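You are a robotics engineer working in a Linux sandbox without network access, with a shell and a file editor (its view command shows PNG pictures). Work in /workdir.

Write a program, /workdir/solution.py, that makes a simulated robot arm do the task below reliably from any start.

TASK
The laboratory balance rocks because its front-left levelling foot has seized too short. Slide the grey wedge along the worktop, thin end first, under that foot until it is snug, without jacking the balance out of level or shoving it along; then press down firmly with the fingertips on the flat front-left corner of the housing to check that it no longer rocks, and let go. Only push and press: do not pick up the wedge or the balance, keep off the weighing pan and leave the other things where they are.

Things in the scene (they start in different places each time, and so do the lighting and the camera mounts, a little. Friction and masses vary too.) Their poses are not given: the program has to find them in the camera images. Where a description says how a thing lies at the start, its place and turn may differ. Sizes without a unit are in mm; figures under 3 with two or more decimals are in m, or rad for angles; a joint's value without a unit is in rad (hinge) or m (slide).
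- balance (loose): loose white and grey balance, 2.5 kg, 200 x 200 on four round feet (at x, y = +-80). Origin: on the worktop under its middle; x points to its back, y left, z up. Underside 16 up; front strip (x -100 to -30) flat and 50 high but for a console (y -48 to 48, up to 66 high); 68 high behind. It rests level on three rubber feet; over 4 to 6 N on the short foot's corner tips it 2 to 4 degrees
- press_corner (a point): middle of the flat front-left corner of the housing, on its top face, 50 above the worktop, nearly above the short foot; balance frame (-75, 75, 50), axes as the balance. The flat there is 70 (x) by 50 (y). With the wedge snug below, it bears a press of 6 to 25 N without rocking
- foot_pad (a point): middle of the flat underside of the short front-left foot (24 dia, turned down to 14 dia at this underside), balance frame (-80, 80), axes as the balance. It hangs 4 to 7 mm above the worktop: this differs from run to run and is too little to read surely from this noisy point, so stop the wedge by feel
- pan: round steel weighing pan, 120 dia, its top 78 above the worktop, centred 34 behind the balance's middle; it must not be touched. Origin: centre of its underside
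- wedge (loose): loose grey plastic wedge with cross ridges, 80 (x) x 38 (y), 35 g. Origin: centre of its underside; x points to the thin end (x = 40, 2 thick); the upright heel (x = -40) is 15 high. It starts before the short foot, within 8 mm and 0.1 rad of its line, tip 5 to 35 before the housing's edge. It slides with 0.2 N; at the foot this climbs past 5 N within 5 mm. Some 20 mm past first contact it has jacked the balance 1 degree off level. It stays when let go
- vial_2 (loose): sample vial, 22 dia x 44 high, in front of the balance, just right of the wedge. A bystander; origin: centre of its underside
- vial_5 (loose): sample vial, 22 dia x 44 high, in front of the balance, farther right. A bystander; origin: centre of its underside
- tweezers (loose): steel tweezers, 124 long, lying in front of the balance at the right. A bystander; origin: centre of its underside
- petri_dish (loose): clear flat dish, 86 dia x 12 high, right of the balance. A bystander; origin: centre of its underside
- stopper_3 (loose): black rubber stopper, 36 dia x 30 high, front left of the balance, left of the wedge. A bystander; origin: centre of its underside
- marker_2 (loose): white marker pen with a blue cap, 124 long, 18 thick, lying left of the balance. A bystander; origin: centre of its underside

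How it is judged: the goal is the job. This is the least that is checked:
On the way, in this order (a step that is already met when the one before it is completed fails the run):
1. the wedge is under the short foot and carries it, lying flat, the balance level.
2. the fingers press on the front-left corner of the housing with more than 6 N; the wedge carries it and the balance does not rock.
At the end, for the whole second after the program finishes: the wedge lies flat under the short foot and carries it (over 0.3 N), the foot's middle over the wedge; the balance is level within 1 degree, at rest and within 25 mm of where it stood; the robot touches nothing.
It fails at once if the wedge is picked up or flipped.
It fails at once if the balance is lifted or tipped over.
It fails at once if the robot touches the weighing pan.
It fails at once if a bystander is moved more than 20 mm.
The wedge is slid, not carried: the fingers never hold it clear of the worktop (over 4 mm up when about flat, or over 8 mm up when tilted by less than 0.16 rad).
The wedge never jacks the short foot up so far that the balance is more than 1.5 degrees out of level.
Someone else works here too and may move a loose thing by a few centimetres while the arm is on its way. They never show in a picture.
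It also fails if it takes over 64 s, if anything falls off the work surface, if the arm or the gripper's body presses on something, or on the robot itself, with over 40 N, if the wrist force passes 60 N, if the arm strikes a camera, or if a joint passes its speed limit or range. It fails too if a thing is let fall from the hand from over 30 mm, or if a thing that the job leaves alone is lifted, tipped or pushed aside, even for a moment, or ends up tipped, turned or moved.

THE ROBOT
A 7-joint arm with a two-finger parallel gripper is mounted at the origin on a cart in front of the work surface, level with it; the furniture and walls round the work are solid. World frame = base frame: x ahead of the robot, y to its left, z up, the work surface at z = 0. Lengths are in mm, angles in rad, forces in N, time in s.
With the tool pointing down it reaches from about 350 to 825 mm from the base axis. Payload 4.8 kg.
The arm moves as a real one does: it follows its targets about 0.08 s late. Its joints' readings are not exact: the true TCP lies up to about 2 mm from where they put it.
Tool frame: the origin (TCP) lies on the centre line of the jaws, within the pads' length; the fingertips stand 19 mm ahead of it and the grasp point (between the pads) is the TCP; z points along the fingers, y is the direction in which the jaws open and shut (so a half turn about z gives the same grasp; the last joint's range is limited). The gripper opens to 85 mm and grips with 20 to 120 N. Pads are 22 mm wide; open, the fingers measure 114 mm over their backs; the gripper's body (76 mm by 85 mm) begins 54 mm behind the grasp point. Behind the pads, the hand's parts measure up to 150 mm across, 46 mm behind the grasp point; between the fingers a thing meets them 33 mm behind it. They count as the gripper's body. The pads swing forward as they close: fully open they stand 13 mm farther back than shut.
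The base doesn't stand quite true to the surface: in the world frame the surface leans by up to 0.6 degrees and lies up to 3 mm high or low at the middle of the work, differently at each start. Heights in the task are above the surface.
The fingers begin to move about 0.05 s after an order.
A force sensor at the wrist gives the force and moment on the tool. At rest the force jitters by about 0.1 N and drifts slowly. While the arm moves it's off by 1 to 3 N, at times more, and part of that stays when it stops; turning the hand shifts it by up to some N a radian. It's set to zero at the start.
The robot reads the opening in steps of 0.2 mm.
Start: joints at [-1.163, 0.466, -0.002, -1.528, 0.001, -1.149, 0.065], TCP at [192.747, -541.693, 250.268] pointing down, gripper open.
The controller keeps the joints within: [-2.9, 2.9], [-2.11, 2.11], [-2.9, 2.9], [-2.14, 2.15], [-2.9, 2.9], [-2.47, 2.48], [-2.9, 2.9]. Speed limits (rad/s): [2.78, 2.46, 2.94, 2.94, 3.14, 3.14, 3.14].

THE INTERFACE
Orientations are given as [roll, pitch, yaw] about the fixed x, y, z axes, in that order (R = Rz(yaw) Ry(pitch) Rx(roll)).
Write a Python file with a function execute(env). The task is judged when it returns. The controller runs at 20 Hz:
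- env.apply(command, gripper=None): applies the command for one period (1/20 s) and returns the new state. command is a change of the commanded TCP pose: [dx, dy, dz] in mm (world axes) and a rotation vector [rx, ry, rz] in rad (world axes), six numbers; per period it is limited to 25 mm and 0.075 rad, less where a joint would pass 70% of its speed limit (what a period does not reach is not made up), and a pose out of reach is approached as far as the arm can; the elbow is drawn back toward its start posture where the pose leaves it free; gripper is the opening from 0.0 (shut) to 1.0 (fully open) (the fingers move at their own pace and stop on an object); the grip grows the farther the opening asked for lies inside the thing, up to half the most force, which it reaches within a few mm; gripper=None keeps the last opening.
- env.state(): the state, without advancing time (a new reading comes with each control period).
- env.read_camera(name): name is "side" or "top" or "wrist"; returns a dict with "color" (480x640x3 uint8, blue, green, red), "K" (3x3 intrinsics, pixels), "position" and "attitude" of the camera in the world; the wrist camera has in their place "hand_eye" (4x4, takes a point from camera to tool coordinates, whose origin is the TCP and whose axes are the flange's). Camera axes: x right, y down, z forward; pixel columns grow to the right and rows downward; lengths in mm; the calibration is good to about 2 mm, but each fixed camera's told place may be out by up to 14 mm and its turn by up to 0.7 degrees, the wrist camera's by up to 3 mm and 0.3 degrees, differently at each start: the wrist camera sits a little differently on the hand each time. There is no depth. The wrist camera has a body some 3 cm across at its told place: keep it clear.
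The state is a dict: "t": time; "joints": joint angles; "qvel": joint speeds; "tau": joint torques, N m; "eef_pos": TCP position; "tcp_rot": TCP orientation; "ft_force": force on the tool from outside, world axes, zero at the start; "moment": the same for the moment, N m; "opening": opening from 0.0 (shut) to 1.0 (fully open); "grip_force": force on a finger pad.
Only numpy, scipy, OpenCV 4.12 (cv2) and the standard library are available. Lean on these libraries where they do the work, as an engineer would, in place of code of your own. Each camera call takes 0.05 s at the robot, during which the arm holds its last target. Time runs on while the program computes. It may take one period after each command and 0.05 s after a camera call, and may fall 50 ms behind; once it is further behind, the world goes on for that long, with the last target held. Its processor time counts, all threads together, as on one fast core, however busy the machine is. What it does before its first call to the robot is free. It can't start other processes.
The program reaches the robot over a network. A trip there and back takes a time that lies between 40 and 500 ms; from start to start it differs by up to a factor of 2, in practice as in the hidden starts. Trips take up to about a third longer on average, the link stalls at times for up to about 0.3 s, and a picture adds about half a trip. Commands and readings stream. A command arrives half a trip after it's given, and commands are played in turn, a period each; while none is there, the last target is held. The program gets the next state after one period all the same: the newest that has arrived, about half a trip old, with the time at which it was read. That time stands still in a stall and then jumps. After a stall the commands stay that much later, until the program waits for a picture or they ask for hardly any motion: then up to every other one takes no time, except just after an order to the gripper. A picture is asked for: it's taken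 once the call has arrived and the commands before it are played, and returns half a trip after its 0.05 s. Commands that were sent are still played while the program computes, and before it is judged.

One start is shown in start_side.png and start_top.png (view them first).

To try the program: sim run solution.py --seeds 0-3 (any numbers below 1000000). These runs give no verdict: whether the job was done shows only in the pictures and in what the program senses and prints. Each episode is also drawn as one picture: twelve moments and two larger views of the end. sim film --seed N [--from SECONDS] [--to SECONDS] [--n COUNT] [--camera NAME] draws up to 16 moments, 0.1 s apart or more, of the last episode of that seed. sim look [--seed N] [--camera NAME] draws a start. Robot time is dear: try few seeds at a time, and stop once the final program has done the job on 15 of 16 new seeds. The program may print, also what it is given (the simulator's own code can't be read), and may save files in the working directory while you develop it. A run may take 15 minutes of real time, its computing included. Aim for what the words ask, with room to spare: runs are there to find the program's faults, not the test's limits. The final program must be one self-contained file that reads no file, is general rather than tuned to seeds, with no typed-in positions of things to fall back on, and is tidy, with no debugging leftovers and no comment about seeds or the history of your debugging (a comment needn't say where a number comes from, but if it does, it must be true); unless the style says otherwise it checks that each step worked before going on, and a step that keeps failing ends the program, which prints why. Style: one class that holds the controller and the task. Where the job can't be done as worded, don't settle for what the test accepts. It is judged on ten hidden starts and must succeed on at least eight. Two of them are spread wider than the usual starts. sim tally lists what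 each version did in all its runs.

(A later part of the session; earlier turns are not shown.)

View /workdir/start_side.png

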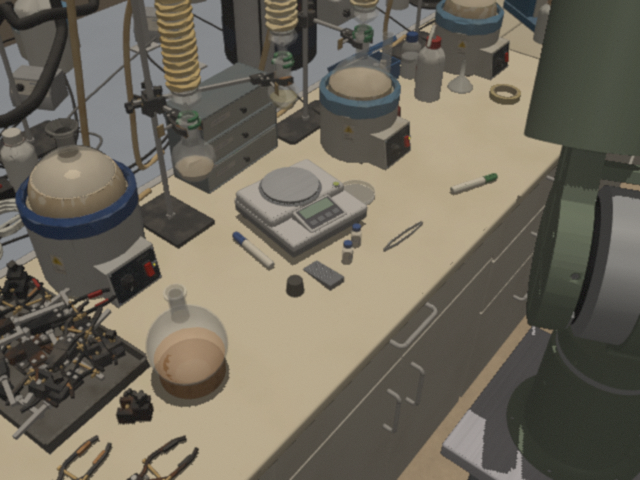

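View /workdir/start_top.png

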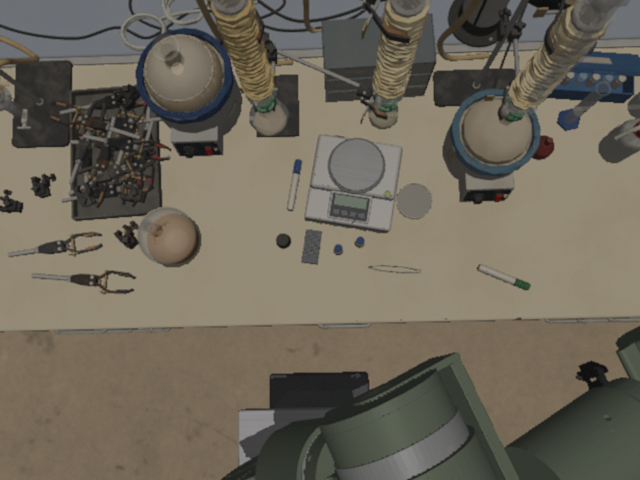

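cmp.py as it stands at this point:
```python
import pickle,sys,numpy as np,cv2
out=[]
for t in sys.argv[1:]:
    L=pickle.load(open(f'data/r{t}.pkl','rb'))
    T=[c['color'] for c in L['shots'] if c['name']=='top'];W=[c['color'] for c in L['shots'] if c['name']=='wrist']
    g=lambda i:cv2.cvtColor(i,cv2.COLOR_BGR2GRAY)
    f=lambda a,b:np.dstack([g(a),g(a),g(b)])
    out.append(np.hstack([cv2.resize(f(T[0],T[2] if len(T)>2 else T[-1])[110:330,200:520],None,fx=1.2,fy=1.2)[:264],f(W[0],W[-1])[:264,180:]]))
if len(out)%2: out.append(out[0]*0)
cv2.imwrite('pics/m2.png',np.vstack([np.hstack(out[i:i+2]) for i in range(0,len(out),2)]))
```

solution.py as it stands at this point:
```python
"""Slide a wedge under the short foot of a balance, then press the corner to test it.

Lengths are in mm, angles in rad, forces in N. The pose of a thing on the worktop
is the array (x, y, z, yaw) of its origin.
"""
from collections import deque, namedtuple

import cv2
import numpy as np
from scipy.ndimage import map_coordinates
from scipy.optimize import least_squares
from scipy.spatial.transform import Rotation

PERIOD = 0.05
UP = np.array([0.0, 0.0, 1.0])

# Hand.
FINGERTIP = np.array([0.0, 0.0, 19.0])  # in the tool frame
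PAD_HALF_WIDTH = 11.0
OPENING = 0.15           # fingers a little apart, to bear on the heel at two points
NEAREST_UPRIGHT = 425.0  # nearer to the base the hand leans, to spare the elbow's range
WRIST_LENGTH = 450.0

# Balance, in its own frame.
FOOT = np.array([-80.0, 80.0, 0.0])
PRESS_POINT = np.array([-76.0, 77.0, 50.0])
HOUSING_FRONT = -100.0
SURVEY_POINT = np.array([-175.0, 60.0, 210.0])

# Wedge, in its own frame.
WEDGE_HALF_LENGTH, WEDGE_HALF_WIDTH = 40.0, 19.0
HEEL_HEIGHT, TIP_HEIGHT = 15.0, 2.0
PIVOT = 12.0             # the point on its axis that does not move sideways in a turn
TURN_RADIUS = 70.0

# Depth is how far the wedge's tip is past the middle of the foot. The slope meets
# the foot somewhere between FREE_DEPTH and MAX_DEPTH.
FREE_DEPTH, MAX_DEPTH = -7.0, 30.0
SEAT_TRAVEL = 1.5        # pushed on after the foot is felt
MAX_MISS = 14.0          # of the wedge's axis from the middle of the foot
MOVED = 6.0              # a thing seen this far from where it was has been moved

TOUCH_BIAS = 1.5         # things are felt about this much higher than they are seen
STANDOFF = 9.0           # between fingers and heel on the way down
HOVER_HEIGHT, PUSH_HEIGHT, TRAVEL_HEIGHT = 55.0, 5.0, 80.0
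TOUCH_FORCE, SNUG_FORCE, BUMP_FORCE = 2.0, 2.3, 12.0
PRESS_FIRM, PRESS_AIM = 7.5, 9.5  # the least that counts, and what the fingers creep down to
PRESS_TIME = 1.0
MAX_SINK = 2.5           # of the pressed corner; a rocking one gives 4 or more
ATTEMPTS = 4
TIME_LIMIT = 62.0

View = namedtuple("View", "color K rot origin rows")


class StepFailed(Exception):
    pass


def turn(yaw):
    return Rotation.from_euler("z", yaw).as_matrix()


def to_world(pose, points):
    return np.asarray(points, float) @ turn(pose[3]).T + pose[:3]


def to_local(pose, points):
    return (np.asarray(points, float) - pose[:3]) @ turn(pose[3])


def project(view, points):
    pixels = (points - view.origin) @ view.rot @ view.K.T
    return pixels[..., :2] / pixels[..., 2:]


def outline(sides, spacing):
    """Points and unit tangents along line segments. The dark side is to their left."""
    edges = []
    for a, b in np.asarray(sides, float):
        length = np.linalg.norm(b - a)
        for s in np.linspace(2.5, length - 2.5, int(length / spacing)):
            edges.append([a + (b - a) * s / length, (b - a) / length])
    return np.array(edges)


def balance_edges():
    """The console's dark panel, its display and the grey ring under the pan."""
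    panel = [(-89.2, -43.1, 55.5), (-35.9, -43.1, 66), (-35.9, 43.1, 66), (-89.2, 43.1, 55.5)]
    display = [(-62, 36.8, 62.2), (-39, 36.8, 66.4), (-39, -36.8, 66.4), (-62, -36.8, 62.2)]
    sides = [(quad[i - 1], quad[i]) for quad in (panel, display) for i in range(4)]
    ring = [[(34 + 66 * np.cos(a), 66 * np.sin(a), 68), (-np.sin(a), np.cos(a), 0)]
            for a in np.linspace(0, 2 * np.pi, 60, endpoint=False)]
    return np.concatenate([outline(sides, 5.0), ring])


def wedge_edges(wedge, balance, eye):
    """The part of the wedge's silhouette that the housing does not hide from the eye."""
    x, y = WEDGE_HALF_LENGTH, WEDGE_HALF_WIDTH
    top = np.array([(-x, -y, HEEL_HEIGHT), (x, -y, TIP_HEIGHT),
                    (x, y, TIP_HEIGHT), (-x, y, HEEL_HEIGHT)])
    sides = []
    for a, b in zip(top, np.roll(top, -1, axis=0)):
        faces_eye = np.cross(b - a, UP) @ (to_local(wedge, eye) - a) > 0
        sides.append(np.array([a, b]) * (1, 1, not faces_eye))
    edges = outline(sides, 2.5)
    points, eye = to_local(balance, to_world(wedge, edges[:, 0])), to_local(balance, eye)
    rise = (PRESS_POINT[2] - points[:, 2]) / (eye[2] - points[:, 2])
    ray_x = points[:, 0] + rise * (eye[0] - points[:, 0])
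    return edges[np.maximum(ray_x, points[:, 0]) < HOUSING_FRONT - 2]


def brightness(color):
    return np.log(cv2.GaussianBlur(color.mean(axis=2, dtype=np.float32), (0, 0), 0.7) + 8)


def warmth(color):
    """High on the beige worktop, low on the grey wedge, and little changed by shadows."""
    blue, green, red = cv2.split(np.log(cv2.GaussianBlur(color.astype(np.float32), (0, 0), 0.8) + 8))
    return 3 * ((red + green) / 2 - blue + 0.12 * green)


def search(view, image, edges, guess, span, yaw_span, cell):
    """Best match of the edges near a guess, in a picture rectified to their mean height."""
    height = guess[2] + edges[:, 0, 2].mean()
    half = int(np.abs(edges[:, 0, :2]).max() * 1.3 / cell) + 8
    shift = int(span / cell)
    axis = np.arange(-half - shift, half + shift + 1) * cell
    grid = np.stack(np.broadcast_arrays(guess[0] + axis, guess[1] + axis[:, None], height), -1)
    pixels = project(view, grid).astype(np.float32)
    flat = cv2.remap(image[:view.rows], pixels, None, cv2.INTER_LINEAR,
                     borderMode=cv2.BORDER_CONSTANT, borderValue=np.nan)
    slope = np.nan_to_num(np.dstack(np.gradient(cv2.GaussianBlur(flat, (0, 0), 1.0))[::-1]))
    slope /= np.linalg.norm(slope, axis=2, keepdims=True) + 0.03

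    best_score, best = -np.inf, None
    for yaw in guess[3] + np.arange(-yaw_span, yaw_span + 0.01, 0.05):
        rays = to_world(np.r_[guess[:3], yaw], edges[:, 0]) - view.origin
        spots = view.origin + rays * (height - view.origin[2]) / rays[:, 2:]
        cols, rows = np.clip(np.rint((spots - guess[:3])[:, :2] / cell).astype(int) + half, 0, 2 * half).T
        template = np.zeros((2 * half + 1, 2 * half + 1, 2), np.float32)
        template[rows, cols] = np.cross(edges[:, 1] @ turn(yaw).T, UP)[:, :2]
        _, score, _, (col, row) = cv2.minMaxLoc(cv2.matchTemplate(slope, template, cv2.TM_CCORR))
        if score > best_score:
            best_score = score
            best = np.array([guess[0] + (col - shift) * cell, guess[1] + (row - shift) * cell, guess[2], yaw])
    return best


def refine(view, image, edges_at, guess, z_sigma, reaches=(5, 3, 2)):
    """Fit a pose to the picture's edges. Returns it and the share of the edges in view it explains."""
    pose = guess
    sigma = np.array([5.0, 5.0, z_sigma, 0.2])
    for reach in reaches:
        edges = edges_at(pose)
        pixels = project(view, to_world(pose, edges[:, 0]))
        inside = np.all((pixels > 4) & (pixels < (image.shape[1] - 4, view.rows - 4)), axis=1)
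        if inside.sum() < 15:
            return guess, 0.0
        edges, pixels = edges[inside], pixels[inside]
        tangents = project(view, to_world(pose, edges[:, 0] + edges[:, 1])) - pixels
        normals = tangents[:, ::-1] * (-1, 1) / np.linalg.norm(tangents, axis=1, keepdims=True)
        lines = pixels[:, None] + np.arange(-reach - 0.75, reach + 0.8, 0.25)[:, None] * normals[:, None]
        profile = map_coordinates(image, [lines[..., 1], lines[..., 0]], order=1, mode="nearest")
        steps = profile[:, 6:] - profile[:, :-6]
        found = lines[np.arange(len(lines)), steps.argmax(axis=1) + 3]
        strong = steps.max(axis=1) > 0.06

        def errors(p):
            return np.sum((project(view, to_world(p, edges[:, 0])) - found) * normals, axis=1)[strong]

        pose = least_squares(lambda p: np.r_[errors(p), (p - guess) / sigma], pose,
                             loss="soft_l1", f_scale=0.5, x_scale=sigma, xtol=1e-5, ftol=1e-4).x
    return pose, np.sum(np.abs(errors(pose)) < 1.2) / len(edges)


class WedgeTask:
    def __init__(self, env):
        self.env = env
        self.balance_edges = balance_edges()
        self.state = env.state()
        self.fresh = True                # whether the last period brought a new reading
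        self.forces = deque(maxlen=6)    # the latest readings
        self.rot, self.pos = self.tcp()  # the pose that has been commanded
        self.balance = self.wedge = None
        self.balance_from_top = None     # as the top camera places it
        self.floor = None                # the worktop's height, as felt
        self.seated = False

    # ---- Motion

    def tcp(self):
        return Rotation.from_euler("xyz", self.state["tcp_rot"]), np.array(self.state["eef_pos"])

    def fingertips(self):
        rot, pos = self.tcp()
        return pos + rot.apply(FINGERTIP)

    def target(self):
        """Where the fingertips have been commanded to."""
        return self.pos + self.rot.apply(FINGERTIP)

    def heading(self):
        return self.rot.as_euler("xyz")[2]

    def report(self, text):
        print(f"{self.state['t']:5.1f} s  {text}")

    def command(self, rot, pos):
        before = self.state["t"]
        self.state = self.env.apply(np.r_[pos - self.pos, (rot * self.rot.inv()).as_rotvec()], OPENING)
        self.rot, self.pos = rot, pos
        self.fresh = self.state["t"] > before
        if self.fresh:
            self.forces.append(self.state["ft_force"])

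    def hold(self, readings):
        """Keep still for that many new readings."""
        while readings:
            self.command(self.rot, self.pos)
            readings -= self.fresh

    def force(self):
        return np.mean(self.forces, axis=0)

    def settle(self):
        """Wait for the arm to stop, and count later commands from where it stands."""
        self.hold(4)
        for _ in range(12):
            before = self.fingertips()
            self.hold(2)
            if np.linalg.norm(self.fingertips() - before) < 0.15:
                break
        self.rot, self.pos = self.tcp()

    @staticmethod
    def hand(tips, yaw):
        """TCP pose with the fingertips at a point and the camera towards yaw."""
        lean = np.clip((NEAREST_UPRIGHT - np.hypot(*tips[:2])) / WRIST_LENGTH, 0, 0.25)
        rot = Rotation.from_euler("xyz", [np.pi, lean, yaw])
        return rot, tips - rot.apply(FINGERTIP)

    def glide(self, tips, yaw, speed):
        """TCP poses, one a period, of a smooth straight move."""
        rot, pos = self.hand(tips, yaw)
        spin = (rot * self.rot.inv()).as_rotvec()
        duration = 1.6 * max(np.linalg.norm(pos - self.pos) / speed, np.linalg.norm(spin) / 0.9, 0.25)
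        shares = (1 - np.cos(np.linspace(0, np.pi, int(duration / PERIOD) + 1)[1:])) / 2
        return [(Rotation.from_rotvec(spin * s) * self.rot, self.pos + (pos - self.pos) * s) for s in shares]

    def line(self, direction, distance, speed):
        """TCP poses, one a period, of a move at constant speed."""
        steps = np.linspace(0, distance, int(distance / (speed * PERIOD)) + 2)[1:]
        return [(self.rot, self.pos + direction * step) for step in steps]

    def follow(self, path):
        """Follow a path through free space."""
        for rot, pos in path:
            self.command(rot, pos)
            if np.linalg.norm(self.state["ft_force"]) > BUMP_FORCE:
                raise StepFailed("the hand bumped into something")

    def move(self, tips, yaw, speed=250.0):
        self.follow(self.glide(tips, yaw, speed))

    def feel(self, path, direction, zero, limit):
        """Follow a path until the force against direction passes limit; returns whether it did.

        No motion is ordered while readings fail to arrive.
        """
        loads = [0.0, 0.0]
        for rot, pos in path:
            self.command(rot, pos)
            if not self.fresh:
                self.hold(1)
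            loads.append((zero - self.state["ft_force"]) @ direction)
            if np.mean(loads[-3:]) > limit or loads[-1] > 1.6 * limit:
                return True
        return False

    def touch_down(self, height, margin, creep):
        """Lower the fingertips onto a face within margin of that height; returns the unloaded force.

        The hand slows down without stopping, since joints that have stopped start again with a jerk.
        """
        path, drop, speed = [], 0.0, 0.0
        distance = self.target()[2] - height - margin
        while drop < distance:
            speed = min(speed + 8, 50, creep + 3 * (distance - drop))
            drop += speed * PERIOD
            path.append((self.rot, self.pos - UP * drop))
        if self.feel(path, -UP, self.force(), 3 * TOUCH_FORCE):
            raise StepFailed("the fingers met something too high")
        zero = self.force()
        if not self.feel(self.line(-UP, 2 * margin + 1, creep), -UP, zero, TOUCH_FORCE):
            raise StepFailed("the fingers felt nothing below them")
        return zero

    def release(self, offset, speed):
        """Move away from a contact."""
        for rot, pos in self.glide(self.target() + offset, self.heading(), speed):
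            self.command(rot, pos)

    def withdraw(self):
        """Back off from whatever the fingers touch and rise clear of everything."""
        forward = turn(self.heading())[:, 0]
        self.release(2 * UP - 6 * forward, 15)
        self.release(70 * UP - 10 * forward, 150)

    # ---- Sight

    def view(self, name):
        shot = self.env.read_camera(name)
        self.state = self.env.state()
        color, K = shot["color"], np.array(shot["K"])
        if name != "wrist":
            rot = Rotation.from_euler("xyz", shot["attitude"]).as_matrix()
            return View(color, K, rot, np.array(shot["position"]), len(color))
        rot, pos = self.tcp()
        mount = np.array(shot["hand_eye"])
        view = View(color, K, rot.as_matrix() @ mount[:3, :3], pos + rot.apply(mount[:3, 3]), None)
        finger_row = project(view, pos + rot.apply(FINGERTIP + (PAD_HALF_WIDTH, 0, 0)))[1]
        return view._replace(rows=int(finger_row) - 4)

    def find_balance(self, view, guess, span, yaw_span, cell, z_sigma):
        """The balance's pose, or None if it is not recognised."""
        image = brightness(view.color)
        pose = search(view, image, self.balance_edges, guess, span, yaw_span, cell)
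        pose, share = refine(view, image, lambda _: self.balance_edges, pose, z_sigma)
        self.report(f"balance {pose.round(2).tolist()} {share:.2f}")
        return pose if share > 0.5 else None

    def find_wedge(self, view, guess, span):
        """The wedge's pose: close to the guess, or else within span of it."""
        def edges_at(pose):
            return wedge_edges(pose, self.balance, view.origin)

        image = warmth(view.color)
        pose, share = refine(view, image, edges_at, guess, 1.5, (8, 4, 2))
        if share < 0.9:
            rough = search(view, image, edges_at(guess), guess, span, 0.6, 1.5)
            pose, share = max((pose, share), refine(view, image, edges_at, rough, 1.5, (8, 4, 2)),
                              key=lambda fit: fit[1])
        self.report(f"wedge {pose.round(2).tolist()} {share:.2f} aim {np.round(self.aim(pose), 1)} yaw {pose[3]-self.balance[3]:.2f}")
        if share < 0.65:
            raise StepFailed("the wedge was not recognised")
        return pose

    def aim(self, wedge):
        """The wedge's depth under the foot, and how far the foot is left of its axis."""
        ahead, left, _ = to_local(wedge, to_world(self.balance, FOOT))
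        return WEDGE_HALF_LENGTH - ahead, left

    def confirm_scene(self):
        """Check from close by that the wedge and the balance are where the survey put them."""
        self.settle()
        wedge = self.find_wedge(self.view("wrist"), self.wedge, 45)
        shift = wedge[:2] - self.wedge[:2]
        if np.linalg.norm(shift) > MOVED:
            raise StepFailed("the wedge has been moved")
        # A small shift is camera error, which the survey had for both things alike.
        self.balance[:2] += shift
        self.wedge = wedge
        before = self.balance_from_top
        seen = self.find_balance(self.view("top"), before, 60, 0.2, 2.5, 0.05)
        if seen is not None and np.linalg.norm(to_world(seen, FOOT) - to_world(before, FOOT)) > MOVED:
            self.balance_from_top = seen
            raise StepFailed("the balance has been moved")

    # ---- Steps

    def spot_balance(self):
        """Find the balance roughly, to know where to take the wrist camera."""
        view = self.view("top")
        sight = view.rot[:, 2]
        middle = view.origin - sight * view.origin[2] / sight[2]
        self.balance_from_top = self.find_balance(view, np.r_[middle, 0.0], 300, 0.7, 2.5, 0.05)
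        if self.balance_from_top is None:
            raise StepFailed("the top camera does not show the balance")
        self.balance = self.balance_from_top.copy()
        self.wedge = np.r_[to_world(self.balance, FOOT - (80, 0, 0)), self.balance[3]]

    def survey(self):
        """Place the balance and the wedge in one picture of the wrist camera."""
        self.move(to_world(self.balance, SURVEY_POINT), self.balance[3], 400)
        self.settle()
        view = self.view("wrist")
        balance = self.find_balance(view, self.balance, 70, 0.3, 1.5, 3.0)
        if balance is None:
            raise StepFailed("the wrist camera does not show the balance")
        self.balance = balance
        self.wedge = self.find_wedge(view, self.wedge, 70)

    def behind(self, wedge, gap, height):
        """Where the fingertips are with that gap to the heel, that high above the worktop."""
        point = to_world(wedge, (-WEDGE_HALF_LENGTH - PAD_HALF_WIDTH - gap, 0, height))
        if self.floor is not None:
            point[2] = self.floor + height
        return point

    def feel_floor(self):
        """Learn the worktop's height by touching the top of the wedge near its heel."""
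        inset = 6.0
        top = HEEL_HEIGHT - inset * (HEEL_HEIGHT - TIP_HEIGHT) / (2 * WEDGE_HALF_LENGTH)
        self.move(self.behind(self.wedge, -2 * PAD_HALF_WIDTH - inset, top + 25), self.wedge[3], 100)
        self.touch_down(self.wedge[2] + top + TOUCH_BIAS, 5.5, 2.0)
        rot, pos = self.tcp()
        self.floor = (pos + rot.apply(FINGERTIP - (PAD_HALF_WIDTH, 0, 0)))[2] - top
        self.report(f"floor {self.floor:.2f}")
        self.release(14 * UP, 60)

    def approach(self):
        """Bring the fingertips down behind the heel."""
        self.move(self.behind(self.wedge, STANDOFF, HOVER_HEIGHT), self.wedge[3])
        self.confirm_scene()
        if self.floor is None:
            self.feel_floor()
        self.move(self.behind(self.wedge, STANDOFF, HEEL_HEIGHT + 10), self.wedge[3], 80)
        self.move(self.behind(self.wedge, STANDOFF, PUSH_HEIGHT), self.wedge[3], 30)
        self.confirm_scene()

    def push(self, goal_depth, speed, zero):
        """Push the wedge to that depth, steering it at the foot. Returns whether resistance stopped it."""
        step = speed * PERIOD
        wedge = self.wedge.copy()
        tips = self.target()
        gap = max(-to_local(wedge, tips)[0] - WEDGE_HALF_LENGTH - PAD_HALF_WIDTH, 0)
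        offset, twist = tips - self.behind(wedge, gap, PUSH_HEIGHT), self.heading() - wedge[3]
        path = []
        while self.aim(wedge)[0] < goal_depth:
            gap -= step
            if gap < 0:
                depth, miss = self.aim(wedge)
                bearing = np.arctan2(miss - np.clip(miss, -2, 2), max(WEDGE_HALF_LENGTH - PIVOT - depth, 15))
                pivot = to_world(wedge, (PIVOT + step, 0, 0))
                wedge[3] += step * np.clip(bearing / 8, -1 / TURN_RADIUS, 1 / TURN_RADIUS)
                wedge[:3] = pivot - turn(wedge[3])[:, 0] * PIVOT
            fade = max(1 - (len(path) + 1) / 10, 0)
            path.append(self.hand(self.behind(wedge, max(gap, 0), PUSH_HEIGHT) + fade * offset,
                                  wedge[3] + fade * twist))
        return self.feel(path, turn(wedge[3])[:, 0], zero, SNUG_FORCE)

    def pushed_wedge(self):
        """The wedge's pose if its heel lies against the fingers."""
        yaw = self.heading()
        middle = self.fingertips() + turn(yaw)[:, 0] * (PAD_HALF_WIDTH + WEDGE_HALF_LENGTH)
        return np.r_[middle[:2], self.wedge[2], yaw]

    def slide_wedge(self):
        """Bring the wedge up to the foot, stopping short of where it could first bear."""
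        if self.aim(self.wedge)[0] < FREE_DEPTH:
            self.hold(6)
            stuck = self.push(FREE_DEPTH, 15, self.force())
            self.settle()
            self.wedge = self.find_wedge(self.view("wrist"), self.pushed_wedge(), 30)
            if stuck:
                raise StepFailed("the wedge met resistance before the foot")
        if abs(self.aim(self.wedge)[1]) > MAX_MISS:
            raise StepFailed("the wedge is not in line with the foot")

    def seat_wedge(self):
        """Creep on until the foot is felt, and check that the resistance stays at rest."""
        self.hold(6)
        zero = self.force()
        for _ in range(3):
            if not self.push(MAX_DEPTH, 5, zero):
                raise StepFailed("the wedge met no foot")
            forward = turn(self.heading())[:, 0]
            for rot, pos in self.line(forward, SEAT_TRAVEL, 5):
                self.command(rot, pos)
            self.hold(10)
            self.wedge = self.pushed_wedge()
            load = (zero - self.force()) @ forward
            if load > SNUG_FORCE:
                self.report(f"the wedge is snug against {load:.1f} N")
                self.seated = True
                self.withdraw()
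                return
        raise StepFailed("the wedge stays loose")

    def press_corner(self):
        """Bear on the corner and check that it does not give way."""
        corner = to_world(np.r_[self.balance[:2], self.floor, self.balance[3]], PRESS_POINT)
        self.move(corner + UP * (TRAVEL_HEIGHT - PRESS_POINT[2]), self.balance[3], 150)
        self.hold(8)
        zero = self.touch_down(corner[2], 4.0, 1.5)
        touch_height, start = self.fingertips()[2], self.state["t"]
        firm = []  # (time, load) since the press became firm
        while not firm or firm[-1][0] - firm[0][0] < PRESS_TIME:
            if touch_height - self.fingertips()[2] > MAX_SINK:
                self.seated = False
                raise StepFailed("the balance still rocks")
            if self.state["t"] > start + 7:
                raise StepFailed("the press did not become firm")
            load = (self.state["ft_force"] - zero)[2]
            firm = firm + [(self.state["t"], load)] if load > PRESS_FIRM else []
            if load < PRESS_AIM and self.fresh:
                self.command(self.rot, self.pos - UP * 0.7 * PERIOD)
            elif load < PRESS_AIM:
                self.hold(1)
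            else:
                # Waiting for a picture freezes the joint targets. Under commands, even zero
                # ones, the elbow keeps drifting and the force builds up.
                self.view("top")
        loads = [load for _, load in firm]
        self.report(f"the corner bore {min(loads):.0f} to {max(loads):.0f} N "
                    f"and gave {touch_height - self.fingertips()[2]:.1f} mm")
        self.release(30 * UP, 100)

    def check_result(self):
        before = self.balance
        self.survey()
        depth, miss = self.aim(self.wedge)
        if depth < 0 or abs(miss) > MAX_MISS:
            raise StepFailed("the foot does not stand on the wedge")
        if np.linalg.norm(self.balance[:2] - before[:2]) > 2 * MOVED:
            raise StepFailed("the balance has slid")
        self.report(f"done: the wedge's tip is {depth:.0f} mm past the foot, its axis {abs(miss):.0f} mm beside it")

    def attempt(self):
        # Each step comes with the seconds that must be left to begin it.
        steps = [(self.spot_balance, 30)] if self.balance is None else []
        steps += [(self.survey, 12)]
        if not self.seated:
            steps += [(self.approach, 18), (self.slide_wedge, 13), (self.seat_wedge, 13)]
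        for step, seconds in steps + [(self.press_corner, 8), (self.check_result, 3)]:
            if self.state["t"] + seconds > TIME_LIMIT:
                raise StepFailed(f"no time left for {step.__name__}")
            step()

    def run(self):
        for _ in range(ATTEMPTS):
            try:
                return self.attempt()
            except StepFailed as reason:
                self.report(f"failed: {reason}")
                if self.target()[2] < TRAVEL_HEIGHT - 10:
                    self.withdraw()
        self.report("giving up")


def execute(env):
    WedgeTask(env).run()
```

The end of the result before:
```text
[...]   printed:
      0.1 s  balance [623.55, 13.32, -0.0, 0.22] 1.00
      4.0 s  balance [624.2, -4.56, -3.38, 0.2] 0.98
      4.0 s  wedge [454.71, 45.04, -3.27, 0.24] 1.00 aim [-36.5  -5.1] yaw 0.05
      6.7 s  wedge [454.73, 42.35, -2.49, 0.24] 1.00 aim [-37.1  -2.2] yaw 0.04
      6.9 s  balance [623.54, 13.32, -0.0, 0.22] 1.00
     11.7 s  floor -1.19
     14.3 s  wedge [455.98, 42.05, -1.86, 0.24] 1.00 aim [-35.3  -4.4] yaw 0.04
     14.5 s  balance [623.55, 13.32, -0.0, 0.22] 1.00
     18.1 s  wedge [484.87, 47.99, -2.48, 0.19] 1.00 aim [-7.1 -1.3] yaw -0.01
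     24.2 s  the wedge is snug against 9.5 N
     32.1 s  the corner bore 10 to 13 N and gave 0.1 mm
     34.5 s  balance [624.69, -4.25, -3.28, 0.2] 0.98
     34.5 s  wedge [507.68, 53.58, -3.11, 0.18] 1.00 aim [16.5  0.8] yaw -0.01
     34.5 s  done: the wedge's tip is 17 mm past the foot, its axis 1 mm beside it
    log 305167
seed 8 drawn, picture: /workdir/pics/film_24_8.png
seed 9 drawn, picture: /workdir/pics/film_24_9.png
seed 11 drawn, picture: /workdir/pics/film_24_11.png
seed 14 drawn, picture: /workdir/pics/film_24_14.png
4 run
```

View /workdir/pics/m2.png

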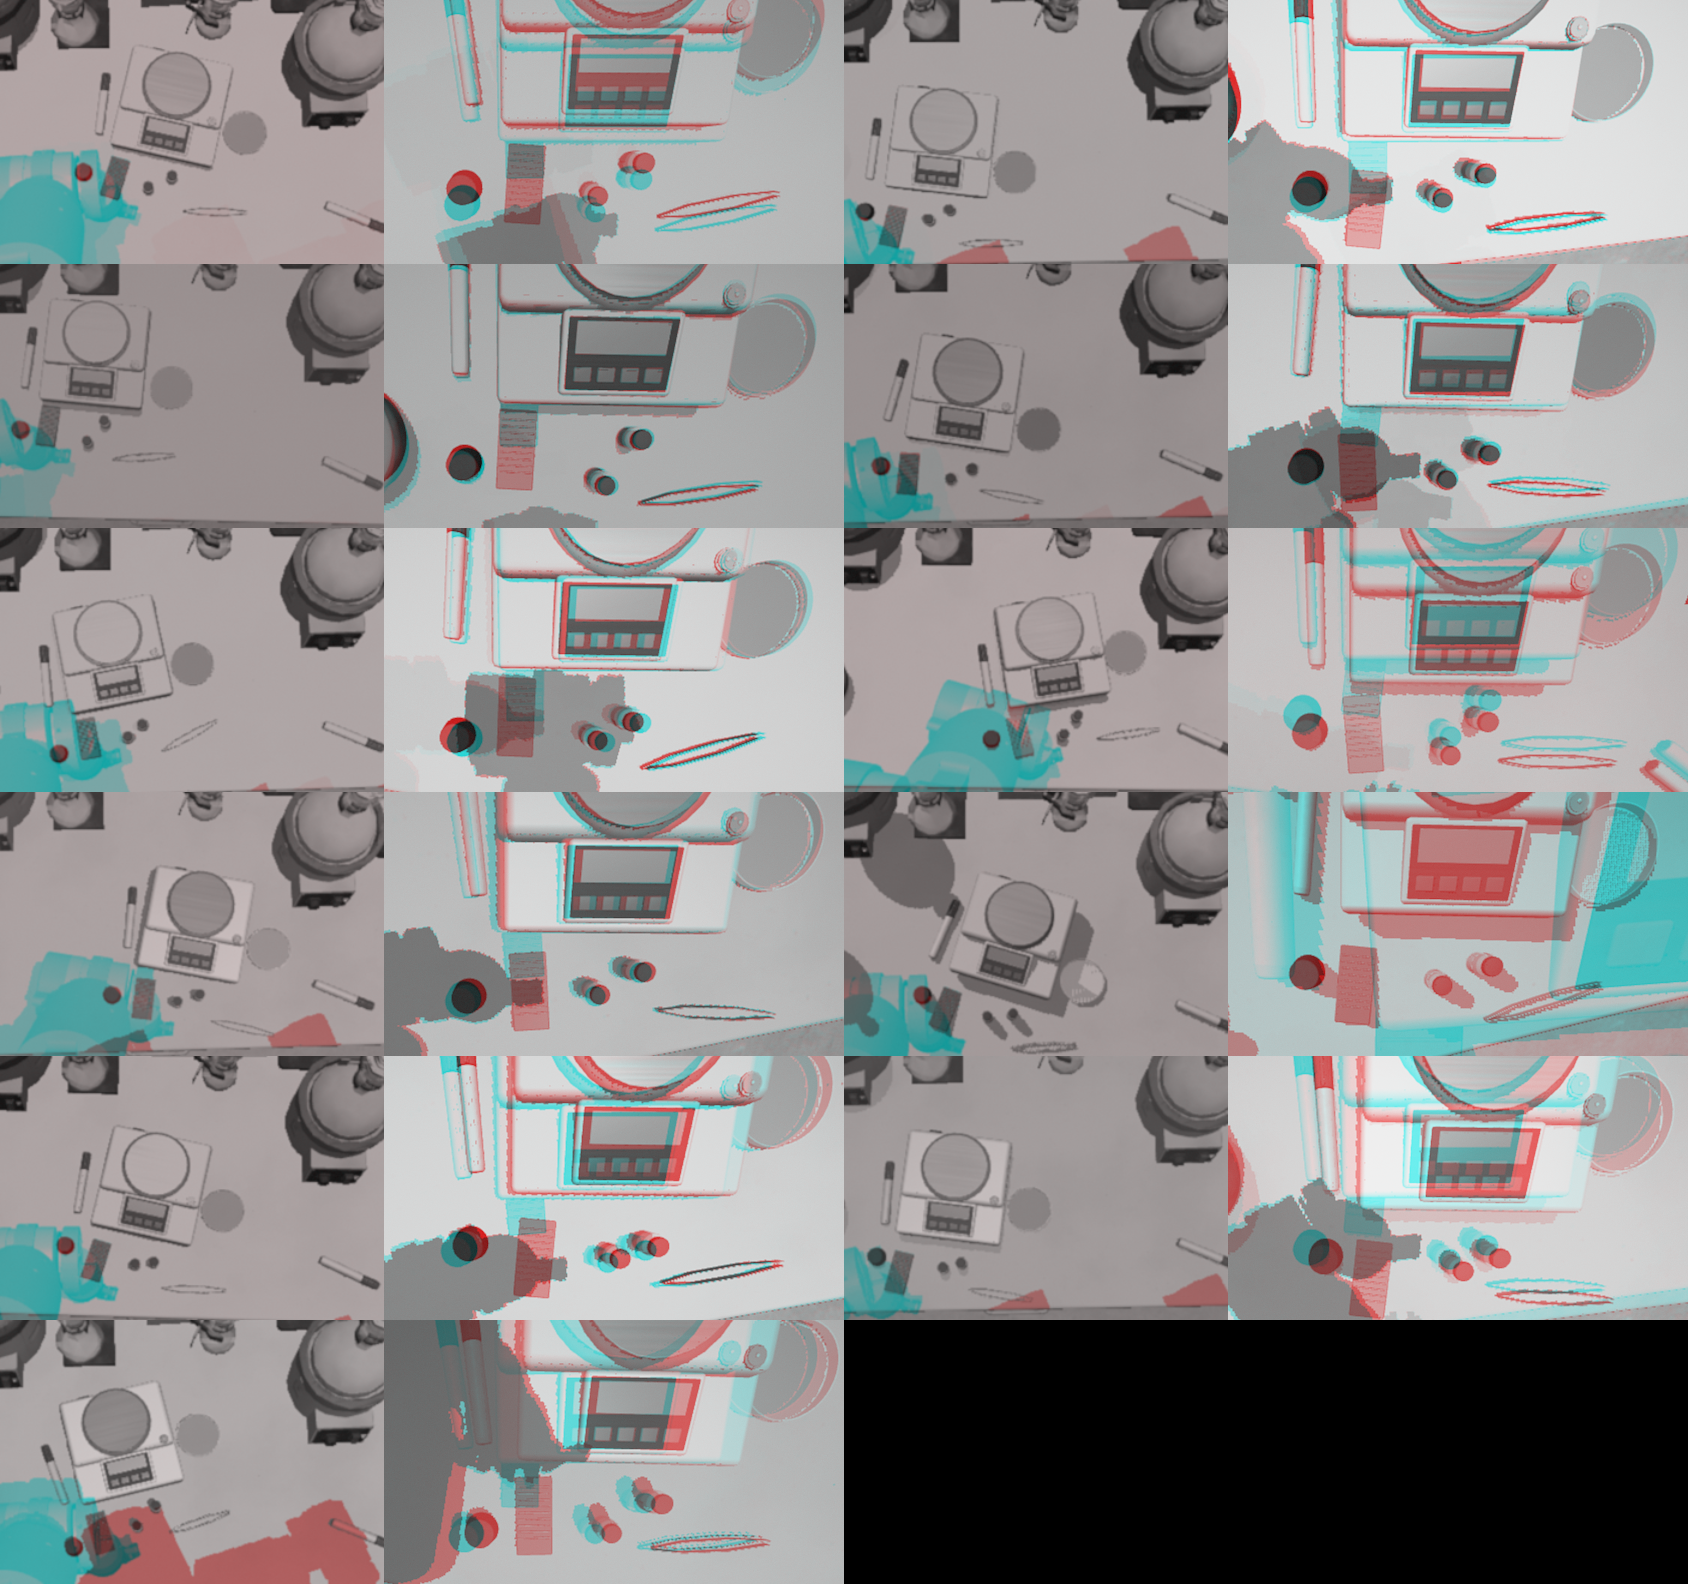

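```bash
cd /workdir; sed -i 's/if share < 0.9:/if share < 0.98:/' solution.py; cat solution.py wrap.py > dev.py; sim run dev.py --seeds 15-24 > o.txt; grep -v "balance \[" o.txt | grep -v drawn; python3 cmp.py $(grep log o.txt | awk '{print $2}')
```

View /workdir/pics/m2.png

```text
seed 15: ran (36.38 s, 0.37 s of it while the program computed)
  peaks (forces smoothed over 0.04 s; joint_speed as a share of its limit): {'wrist_N': 12.35, 'joint_speed': 0.39}
  printed:
      4.0 s  wedge [515.58, 43.5, -2.58, -0.32] 1.00 aim [-39.4   6.4] yaw -0.02
      7.0 s  wedge [516.19, 40.77, -2.48, -0.32] 1.00 aim [-37.9   9.2] yaw -0.03
     12.7 s  floor -2.42
     15.3 s  wedge [517.07, 40.14, -2.18, -0.33] 1.00 aim [-38.3   7.4] yaw -0.03
     19.2 s  wedge [549.42, 30.77, -2.17, -0.24] 1.00 aim [-6.   1.6] yaw 0.05
     24.5 s  the wedge is snug against 6.5 N
     32.7 s  the corner bore 8 to 11 N and gave 0.1 mm
     35.0 s  wedge [569.59, 27.29, -2.22, -0.24] 1.00 aim [16.5  3.3] yaw 0.05
     35.0 s  done: the wedge's tip is 16 mm past the foot, its axis 3 mm beside it
    log 318355
seed 16: ran (35.03 s, 0.34 s of it while the program computed)
  peaks (forces smoothed over 0.04 s; joint_speed as a share of its limit): {'wrist_N': 14.82, 'joint_speed': 0.37}
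  printed:
      3.6 s  wedge [474.62, -68.48, 0.8, -0.04] 1.00 aim [-38.    1.7] yaw 0.07
      6.3 s  wedge [474.53, -70.6, 2.33, -0.04] 1.00 aim [-38.    3.8] yaw 0.07
     11.8 s  floor 2.61
     14.5 s  wedge [475.32, -71.02, 2.86, -0.04] 1.00 aim [-37.2   2.1] yaw 0.07
     18.3 s  wedge [506.46, -72.81, 2.44, -0.04] 1.00 aim [-6.8  2.3] yaw 0.07
     22.7 s  the wedge is snug against 6.6 N
     31.2 s  the corner bore 11 to 14 N and gave 0.1 mm
     33.6 s  wedge [521.47, -71.91, 2.63, -0.03] 1.00 aim [9.1 3.1] yaw 0.08
     33.6 s  done: the wedge's tip is 9 mm past the foot, its axis 3 mm beside it
    log 306638
seed 17: ran (37.58 s, 0.37 s of it while the program computed)
  peaks (forces smoothed over 0.04 s; joint_speed as a share of its limit): {'wrist_N': 14.02, 'joint_speed': 0.37}
  printed:
      3.9 s  wedge [465.35, 32.04, -0.79, -0.08] 1.00 aim [-50.2  -1.4] yaw 0.02
      6.8 s  wedge [465.93, 30.18, 0.96, -0.08] 1.00 aim [-49.5   0.6] yaw 0.02
     12.4 s  floor 0.80
     15.1 s  wedge [466.58, 29.97, 1.63, -0.08] 1.00 aim [-49.5  -1. ] yaw 0.02
     19.6 s  wedge [509.96, 27.38, 1.35, -0.09] 1.00 aim [-6.7 -1.8] yaw 0.02
     25.9 s  the wedge is snug against 7.7 N
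     33.9 s  the corner bore 8 to 13 N and gave 0.2 mm
     36.1 s  wedge [537.05, 26.42, 0.48, -0.09] 1.00 aim [21.4 -0.7] yaw 0.02
     36.1 s  done: the wedge's tip is 21 mm past the foot, its axis 1 mm beside it
    log 325953
seed 18: ran (37.23 s, 0.39 s of it while the program computed)
  peaks (forces smoothed over 0.04 s; joint_speed as a share of its limit): {'wrist_N': 15.91, 'joint_speed': 0.36}
  printed:
      4.8 s  wedge [485.67, 62.47, -0.26, -0.26] 1.00 aim [-27.2  -3.3] yaw 0.02
      7.5 s  wedge [486.02, 60.26, 1.34, -0.26] 1.00 aim [-26.3  -1. ] yaw 0.01
     13.3 s  floor 1.31
     16.0 s  wedge [486.9, 59.98, 1.9, -0.26] 1.00 aim [-26.3  -3. ] yaw 0.01
     19.4 s  wedge [505.5, 52.97, 1.48, -0.29] 1.00 aim [-7.4  0.2] yaw -0.01
     25.4 s  the wedge is snug against 7.3 N
     33.4 s  the corner bore 8 to 16 N and gave 0.2 mm
     35.8 s  wedge [527.51, 48.39, 0.93, -0.28] 1.00 aim [16.7  0.9] yaw -0.01
     35.8 s  done: the wedge's tip is 17 mm past the foot, its axis 1 mm beside it
    log 298117
seed 19: ran (36.63 s, 0.7 s of it while the program computed)
  peaks (forces smoothed over 0.04 s; joint_speed as a share of its limit): {'wrist_N': 16.55, 'joint_speed': 0.39}
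  printed:
      4.7 s  wedge [510.19, 26.75, -3.9, -0.28] 1.00 aim [-47.2  -5.6] yaw 0.01
      7.4 s  wedge [510.05, 24.18, -2.06, -0.28] 1.00 aim [-46.6  -3.1] yaw 0.01
     12.3 s  floor -0.31
     14.9 s  wedge [510.64, 23.8, -1.61, -0.28] 1.00 aim [-46.5  -5. ] yaw 0.01
     19.2 s  wedge [548.9, 10.91, -2.03, -0.33] 1.00 aim [-7.  -1.1] yaw -0.05
     24.4 s  the wedge is snug against 9.0 N
     32.9 s  the corner bore 8 to 16 N and gave 0.2 mm
     35.1 s  wedge [568.17, 6.11, -2.55, -0.33] 1.00 aim [13.6 -0. ] yaw -0.04
     35.1 s  done: the wedge's tip is 14 mm past the foot, its axis 0 mm beside it
    log 314021
seed 20: ran (34.95 s, 0.38 s of it while the program computed)
  peaks (forces smoothed over 0.04 s; joint_speed as a share of its limit): {'wrist_N': 15.06, 'joint_speed': 0.37}
  printed:
      4.2 s  wedge [459.83, 55.53, -2.8, 0.1] 1.00 aim [-44.1  -2.4] yaw 0.10
      6.3 s  wedge [461.74, 52.96, -2.06, 0.09] 1.00 aim [-42.5   0.9] yaw 0.09
     11.2 s  floor -1.54
     13.8 s  wedge [461.63, 52.45, -1.47, 0.09] 1.00 aim [-44.3  -1.6] yaw 0.10
     17.7 s  wedge [499.77, 56.6, -1.29, 0.09] 1.00 aim [-5.8 -2.7] yaw 0.10
     24.0 s  the wedge is snug against 9.0 N
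     31.2 s  the corner bore 8 to 15 N and gave 0.2 mm
     33.5 s  wedge [524.58, 61.2, -1.94, 0.07] 1.00 aim [20.8 -1.3] yaw 0.08
     33.5 s  done: the wedge's tip is 21 mm past the foot, its axis 1 mm beside it
    log 334836
seed 21: ran (37.82 s, 0.31 s of it while the program computed)
  peaks (forces smoothed over 0.04 s; joint_speed as a share of its limit): {'wrist_N': 11.81, 'joint_speed': 0.36}
  printed:
      3.8 s  wedge [504.2, 22.12, -0.51, -0.34] 1.00 aim [-38.   -2.1] yaw -0.08
      6.5 s  wedge [504.12, 19.95, 0.2, -0.34] 1.00 aim [-37.3  -0. ] yaw -0.08
     11.9 s  floor 0.99
     14.6 s  wedge [504.83, 19.7, 0.4, -0.34] 1.00 aim [-37.2  -2.1] yaw -0.08
     18.3 s  wedge [534.51, 8.73, 0.13, -0.34] 1.00 aim [-6.3 -1.7] yaw -0.08
     25.4 s  the wedge is snug against 7.4 N
     34.0 s  the corner bore 8 to 11 N and gave 0.1 mm
     36.4 s  wedge [563.32, -0.39, 0.06, -0.34] 1.00 aim [25.  -0.7] yaw -0.08
     36.4 s  done: the wedge's tip is 25 mm past the foot, its axis 1 mm beside it
    log 347815
seed 22: ran (35.87 s, 0.66 s of it while the program computed)
  peaks (forces smoothed over 0.04 s; joint_speed as a share of its limit): {'wrist_N': 15.45, 'joint_speed': 0.38}
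  printed:
      4.0 s  wedge [473.53, -76.06, -6.08, 0.15] 1.00 aim [-41.9 -14.2] yaw 0.07
      7.0 s  wedge [473.26, -78.36, -4.33, 0.14] 1.00 aim [-42.6 -11.6] yaw 0.07
     11.5 s  floor -1.49
     14.2 s  wedge [473.75, -78.74, -3.76, 0.14] 1.00 aim [-41.5 -13.7] yaw 0.07
     19.0 s  wedge [510.29, -77.04, -4.46, -0.07] 1.00 aim [-6.7 -0.7] yaw -0.14
     23.2 s  the wedge is snug against 8.7 N
     32.1 s  the corner bore 11 to 13 N and gave 0.0 mm
     34.4 s  wedge [525.18, -76.5, -5.54, -0.06] 1.00 aim [8.5 0.1] yaw -0.14
     34.4 s  done: the wedge's tip is 8 mm past the foot, its axis 0 mm beside it
    log 339226
seed 23: ran (37.9 s, 0.89 s of it while the program computed)
  peaks (forces smoothed over 0.04 s; joint_speed as a share of its limit): {'wrist_N': 13.47, 'joint_speed': 0.38}
  printed:
      4.1 s  wedge [460.72, 12.81, 0.34, -0.31] 1.00 aim [-37.2  -1.7] yaw -0.06
      7.0 s  wedge [460.98, 10.56, 2.38, -0.31] 1.00 aim [-36.3   0.4] yaw -0.06
     13.4 s  floor 1.82
     16.1 s  wedge [462.74, 10.2, 2.93, -0.31] 1.00 aim [-35.4  -2. ] yaw -0.06
     19.9 s  wedge [492.42, 1.03, 2.86, -0.32] 1.00 aim [-6.1 -2. ] yaw -0.06
     26.2 s  the wedge is snug against 9.2 N
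     34.0 s  the corner bore 8 to 12 N and gave 0.1 mm
     36.5 s  wedge [516.07, -5.64, 2.29, -0.31] 1.00 aim [21.2 -1.1] yaw -0.06
     36.5 s  done: the wedge's tip is 21 mm past the foot, its axis 1 mm beside it
    log 313742
seed 24: ran (35.38 s, 0.63 s of it while the program computed)
  peaks (forces smoothed over 0.04 s; joint_speed as a share of its limit): {'wrist_N': 16.43, 'joint_speed': 0.4}
  printed:
      3.6 s  wedge [430.63, -43.39, -3.54, -0.1] 1.00 aim [-38.9   3.8] yaw -0.08
      6.3 s  wedge [430.84, -45.84, -3.08, -0.1] 1.00 aim [-38.4   6.4] yaw -0.08
     11.0 s  floor -0.67
     13.6 s  wedge [431.24, -46.45, -2.72, -0.1] 1.00 aim [-38.4   4.5] yaw -0.08
     17.8 s  wedge [464.24, -49.17, -2.3, -0.06] 1.00 aim [-5.8  1.9] yaw -0.05
     24.2 s  the wedge is snug against 8.0 N
     31.8 s  the corner bore 12 to 16 N and gave 0.2 mm
     34.0 s  wedge [491.67, -48.71, -2.67, -0.06] 1.00 aim [21.6  3. ] yaw -0.05
     34.0 s  done: the wedge's tip is 22 mm past the foot, its axis 3 mm beside it
    log 322681
10 run
```

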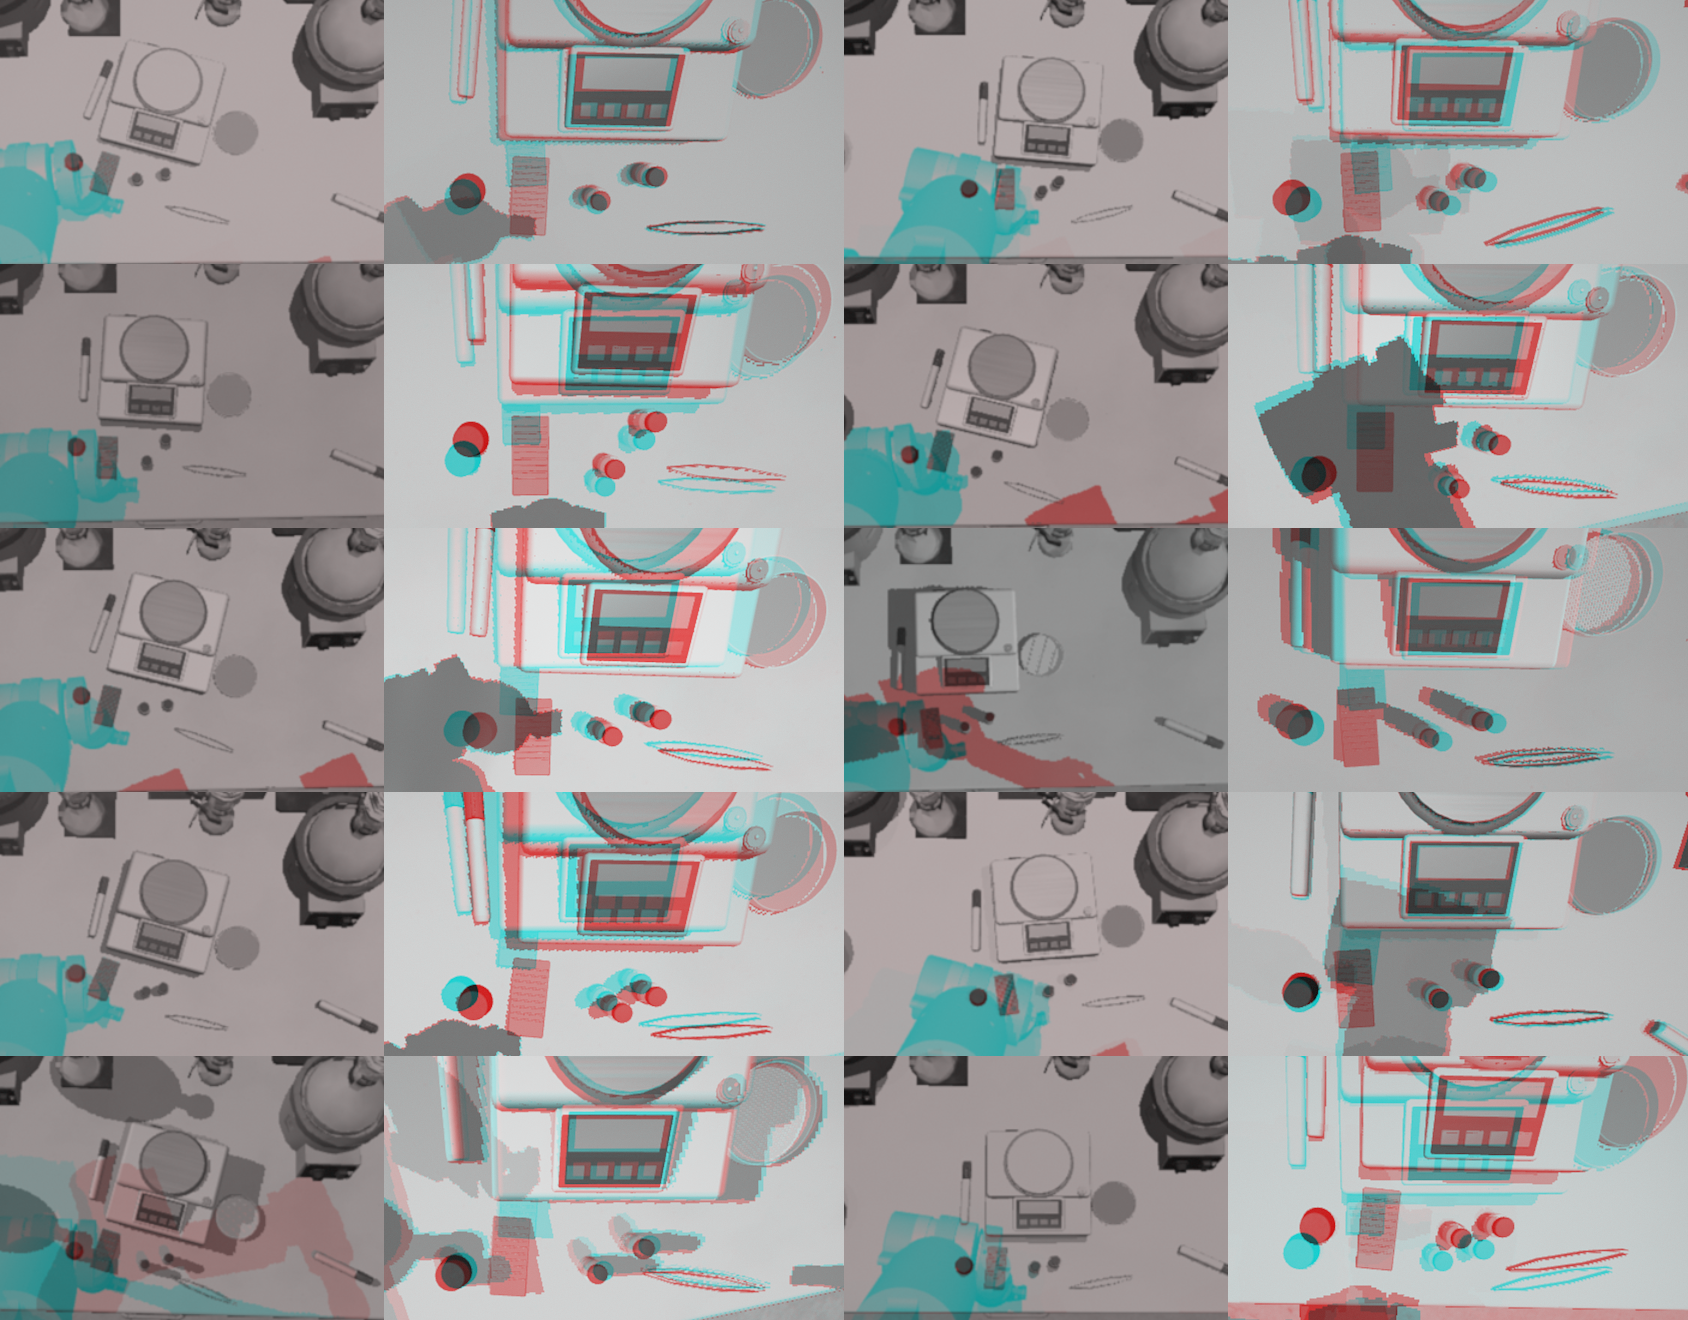

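```bash
cd /workdir; cat > audit.py <<'E'
import pickle,sys,numpy as np,cv2,solution as S
np.set_printoptions(precision=1,suppress=True,linewidth=200)
class E:
    def state(s): return s.c['state']
    def read_camera(s,n): return s.c
def rect(v,B,z,cell=1.):
    xs=np.arange(-280,-100,cell);ys=np.arange(-90,200,cell)
    g=np.stack(np.broadcast_arrays(xs[:,None],ys[None],z),-1)
    return cv2.remap(v.color[:v.rows],S.project(v,S.to_world(B,g)).astype(np.float32),None,cv2.INTER_LINEAR,borderMode=cv2.BORDER_REPLICATE).astype(float)
def blobs(m,lo,hi):
    n,l,st,c=cv2.connectedComponentsWithStats(m.astype(np.uint8))
    return sorted([np.array([c[i,1]-280,c[i,0]-90]) for i in range(1,n) if lo<st[i,4]<hi],key=lambda p:-p[1])
def things(v,B):
    a=rect(v,B,44);vi=blobs(a[...,0]>1.35*a[...,2]+3,100,600)
    a=rect(v,B,30).mean(2);a=cv2.GaussianBlur(a,(0,0),1)
    k=np.zeros((51,51),np.float32);cv2.circle(k,(25,25),22,1,4);k/=k.sum();k2=k*0;cv2.circle(k2,(25,25),13,1,-1);k-=k2/k2.sum()
    r=cv2.filter2D(np.log(a+5),-1,k)[30:,200:];p=np.unravel_index(r.argmax(),r.shape)
    return np.array([[p[0]-250,p[1]+110]]+vi[:2])
for t in sys.argv[1:]:
    L=pickle.load(open(f'data/r{t}.pkl','rb'));e=E();e.c=L['shots'][0];T=S.WedgeTask(e);T.report=lambda x:0
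    T.spot_balance();v=T.view('top');a=things(v,T.balance)
    w0=S.to_local(T.balance,T.find_wedge(v,T.wedge,70)[:3])[:2]
    W=[c for c in L['shots'] if c['name']=='wrist'];o=[]
    for c in (W[0],W[-1]):
        e.c=c;v=T.view('wrist');T.balance=T.find_balance(v,T.balance,70,.3,1.5,3);o.append(things(v,T.balance))
        if len(o)==1: w1=S.to_local(T.balance,T.find_wedge(v,T.wedge,70)[:3])[:2]
    d=lambda a,b:np.linalg.norm(a-b,axis=1) if a.shape==b.shape else None
    # pushing noise
    st=L['steps'];ts=np.array([s['t'] for c,s in st]);F=np.array([s['ft_force'] for c,s in st])
    fx=F@S.turn(T.balance[3])[:,0];m=np.convolve(fx,np.ones(3)/3,'same')
    t1,t2=W[2]['state']['t'],W[3]['state']['t'];A=(ts>t1+.4)&(ts<t2);z1=fx[ts>t1][:6].mean()
    z2=fx[ts>t2][:6].mean();tc=ts[(ts>t2)&(z2-m>2.3)][0];Bm=(ts>t2+.3)&(ts<tc-.7)
    print(t,'wedge',w1,'d',np.linalg.norm(w0-w1).round(1),'|',o[0].ravel(),'top-survey',d(a,o[0]),'survey-end',d(*o),'| noise %.1f %.1f'%((z1-m[A]).max(),abs(z2-m[Bm]).max()),'maxgap %.2f'%np.diff(ts[ts>t2][:100]).max())
E
python3 audit.py $(grep log o.txt | awk '{print $2}') 316444 324942 304153 305167
```

```text
318355 wedge [-159.5   75.4] d 1.4 | [-153.   135.  -157.7    8.  -133.2  -43. ] top-survey [5.  2.9 3.1] survey-end [1.  0.2 0.4] | noise 0.7 0.4 maxgap 0.06
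306638 wedge [-157.6   72.9] d 0.8 | [-161.   140.  -160.    -1.3 -137.8  -32.7] top-survey [8.2 2.1 2.1] survey-end [1.4 0.5 0.1] | noise 0.4 0.6 maxgap 0.06
325953 wedge [-170.2   79.1] d 1.5 | [-152.   135.  -176.2   -0.1 -131.9  -33. ] top-survey None survey-end [1.4 0.2 0.3] | noise 0.9 0.4 maxgap 0.09
298117 wedge [-147.2   82. ] d 3.2 | [-168.   136.  -175.5    1.2 -133.2  -31.9] top-survey [4.5 3.8 2.6] survey-end [1.4 0.2 0.3] | noise 0.4 0.6 maxgap 0.06
314021 wedge [-167.2   84.7] d 2.9 | [-157.   141.  -157.6   10.2 -140.   -33.6] top-survey [7.8 2.6 2.4] survey-end [2.2 0.1 0.2] | noise 0.7 0.6 maxgap 0.09
334836 wedge [-163.9   73.8] d 0.8 | [-154.   137.  -166.9    5.7 -149.4  -43.2] top-survey [8.1 1.6 1.7] survey-end [1.  0.2 0.3] | noise 0.2 0.6 maxgap 0.06
347815 wedge [-157.5   88.2] d 1.3 | [-156.   141.  -163.9   -1.  -147.6  -31.5] top-survey [10.2  1.5  1.7] survey-end [3.2 0.3 0.3] | noise 0.8 0.7 maxgap 0.06
339226 wedge [-162.7   88.3] d 1.1 | [-159.   138.  -165.2    6.5 -145.7  -39.6] top-survey [9.4 1.2 0.9] survey-end [1.4 0.3 0.2] | noise 0.5 0.5 maxgap 0.06
313742 wedge [-157.    86.2] d 2.0 | [-169.   138.  -167.3    2.1 -143.3  -39.4] top-survey [8.1 1.8 1.7] survey-end [1.  0.2 0.3] | noise 0.4 0.7 maxgap 0.06
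322681 wedge [-158.9   82.6] d 5.3 | [-153.   139.  -160.9    5.9 -149.9  -31.7] top-survey [6.1 2.1 2. ] survey-end [1.4 0.3 0.1] | noise 0.5 0.5 maxgap 0.26
316444 wedge [-150.4   78.9] d 0.8 | [-166.   134.  -166.4    0.3 -148.   -31.8] top-survey [6.1 1.7 1.5] survey-end [1.4 0.2 0.3] | noise 0.9 0.6 maxgap 0.06
324942 wedge [-154.6   87.2] d 1.0 | [-149.   139.  -168.9    1.8 -135.7  -31. ] top-survey [8.1 3.1 2.7] survey-end [1.  0.4 0.5] | noise 0.7 0.4 maxgap 0.18
304153 wedge [-171.9   87.2] d 1.9 | [-156.   131.  -164.7    3.7 -145.9  -41.5] top-survey [5.  1.8 1.8] survey-end [1.  0.5 0.3] | noise 0.4 0.6 maxgap 0.06
305167 wedge [-156.6   81.6] d 1.3 | [-166.   133.  -166.7    7.  -137.2  -38.1] top-survey [9.2 3.3 3.6] survey-end [1.  0.5 0.4] | noise 0.8 0.6 maxgap 0.06
```

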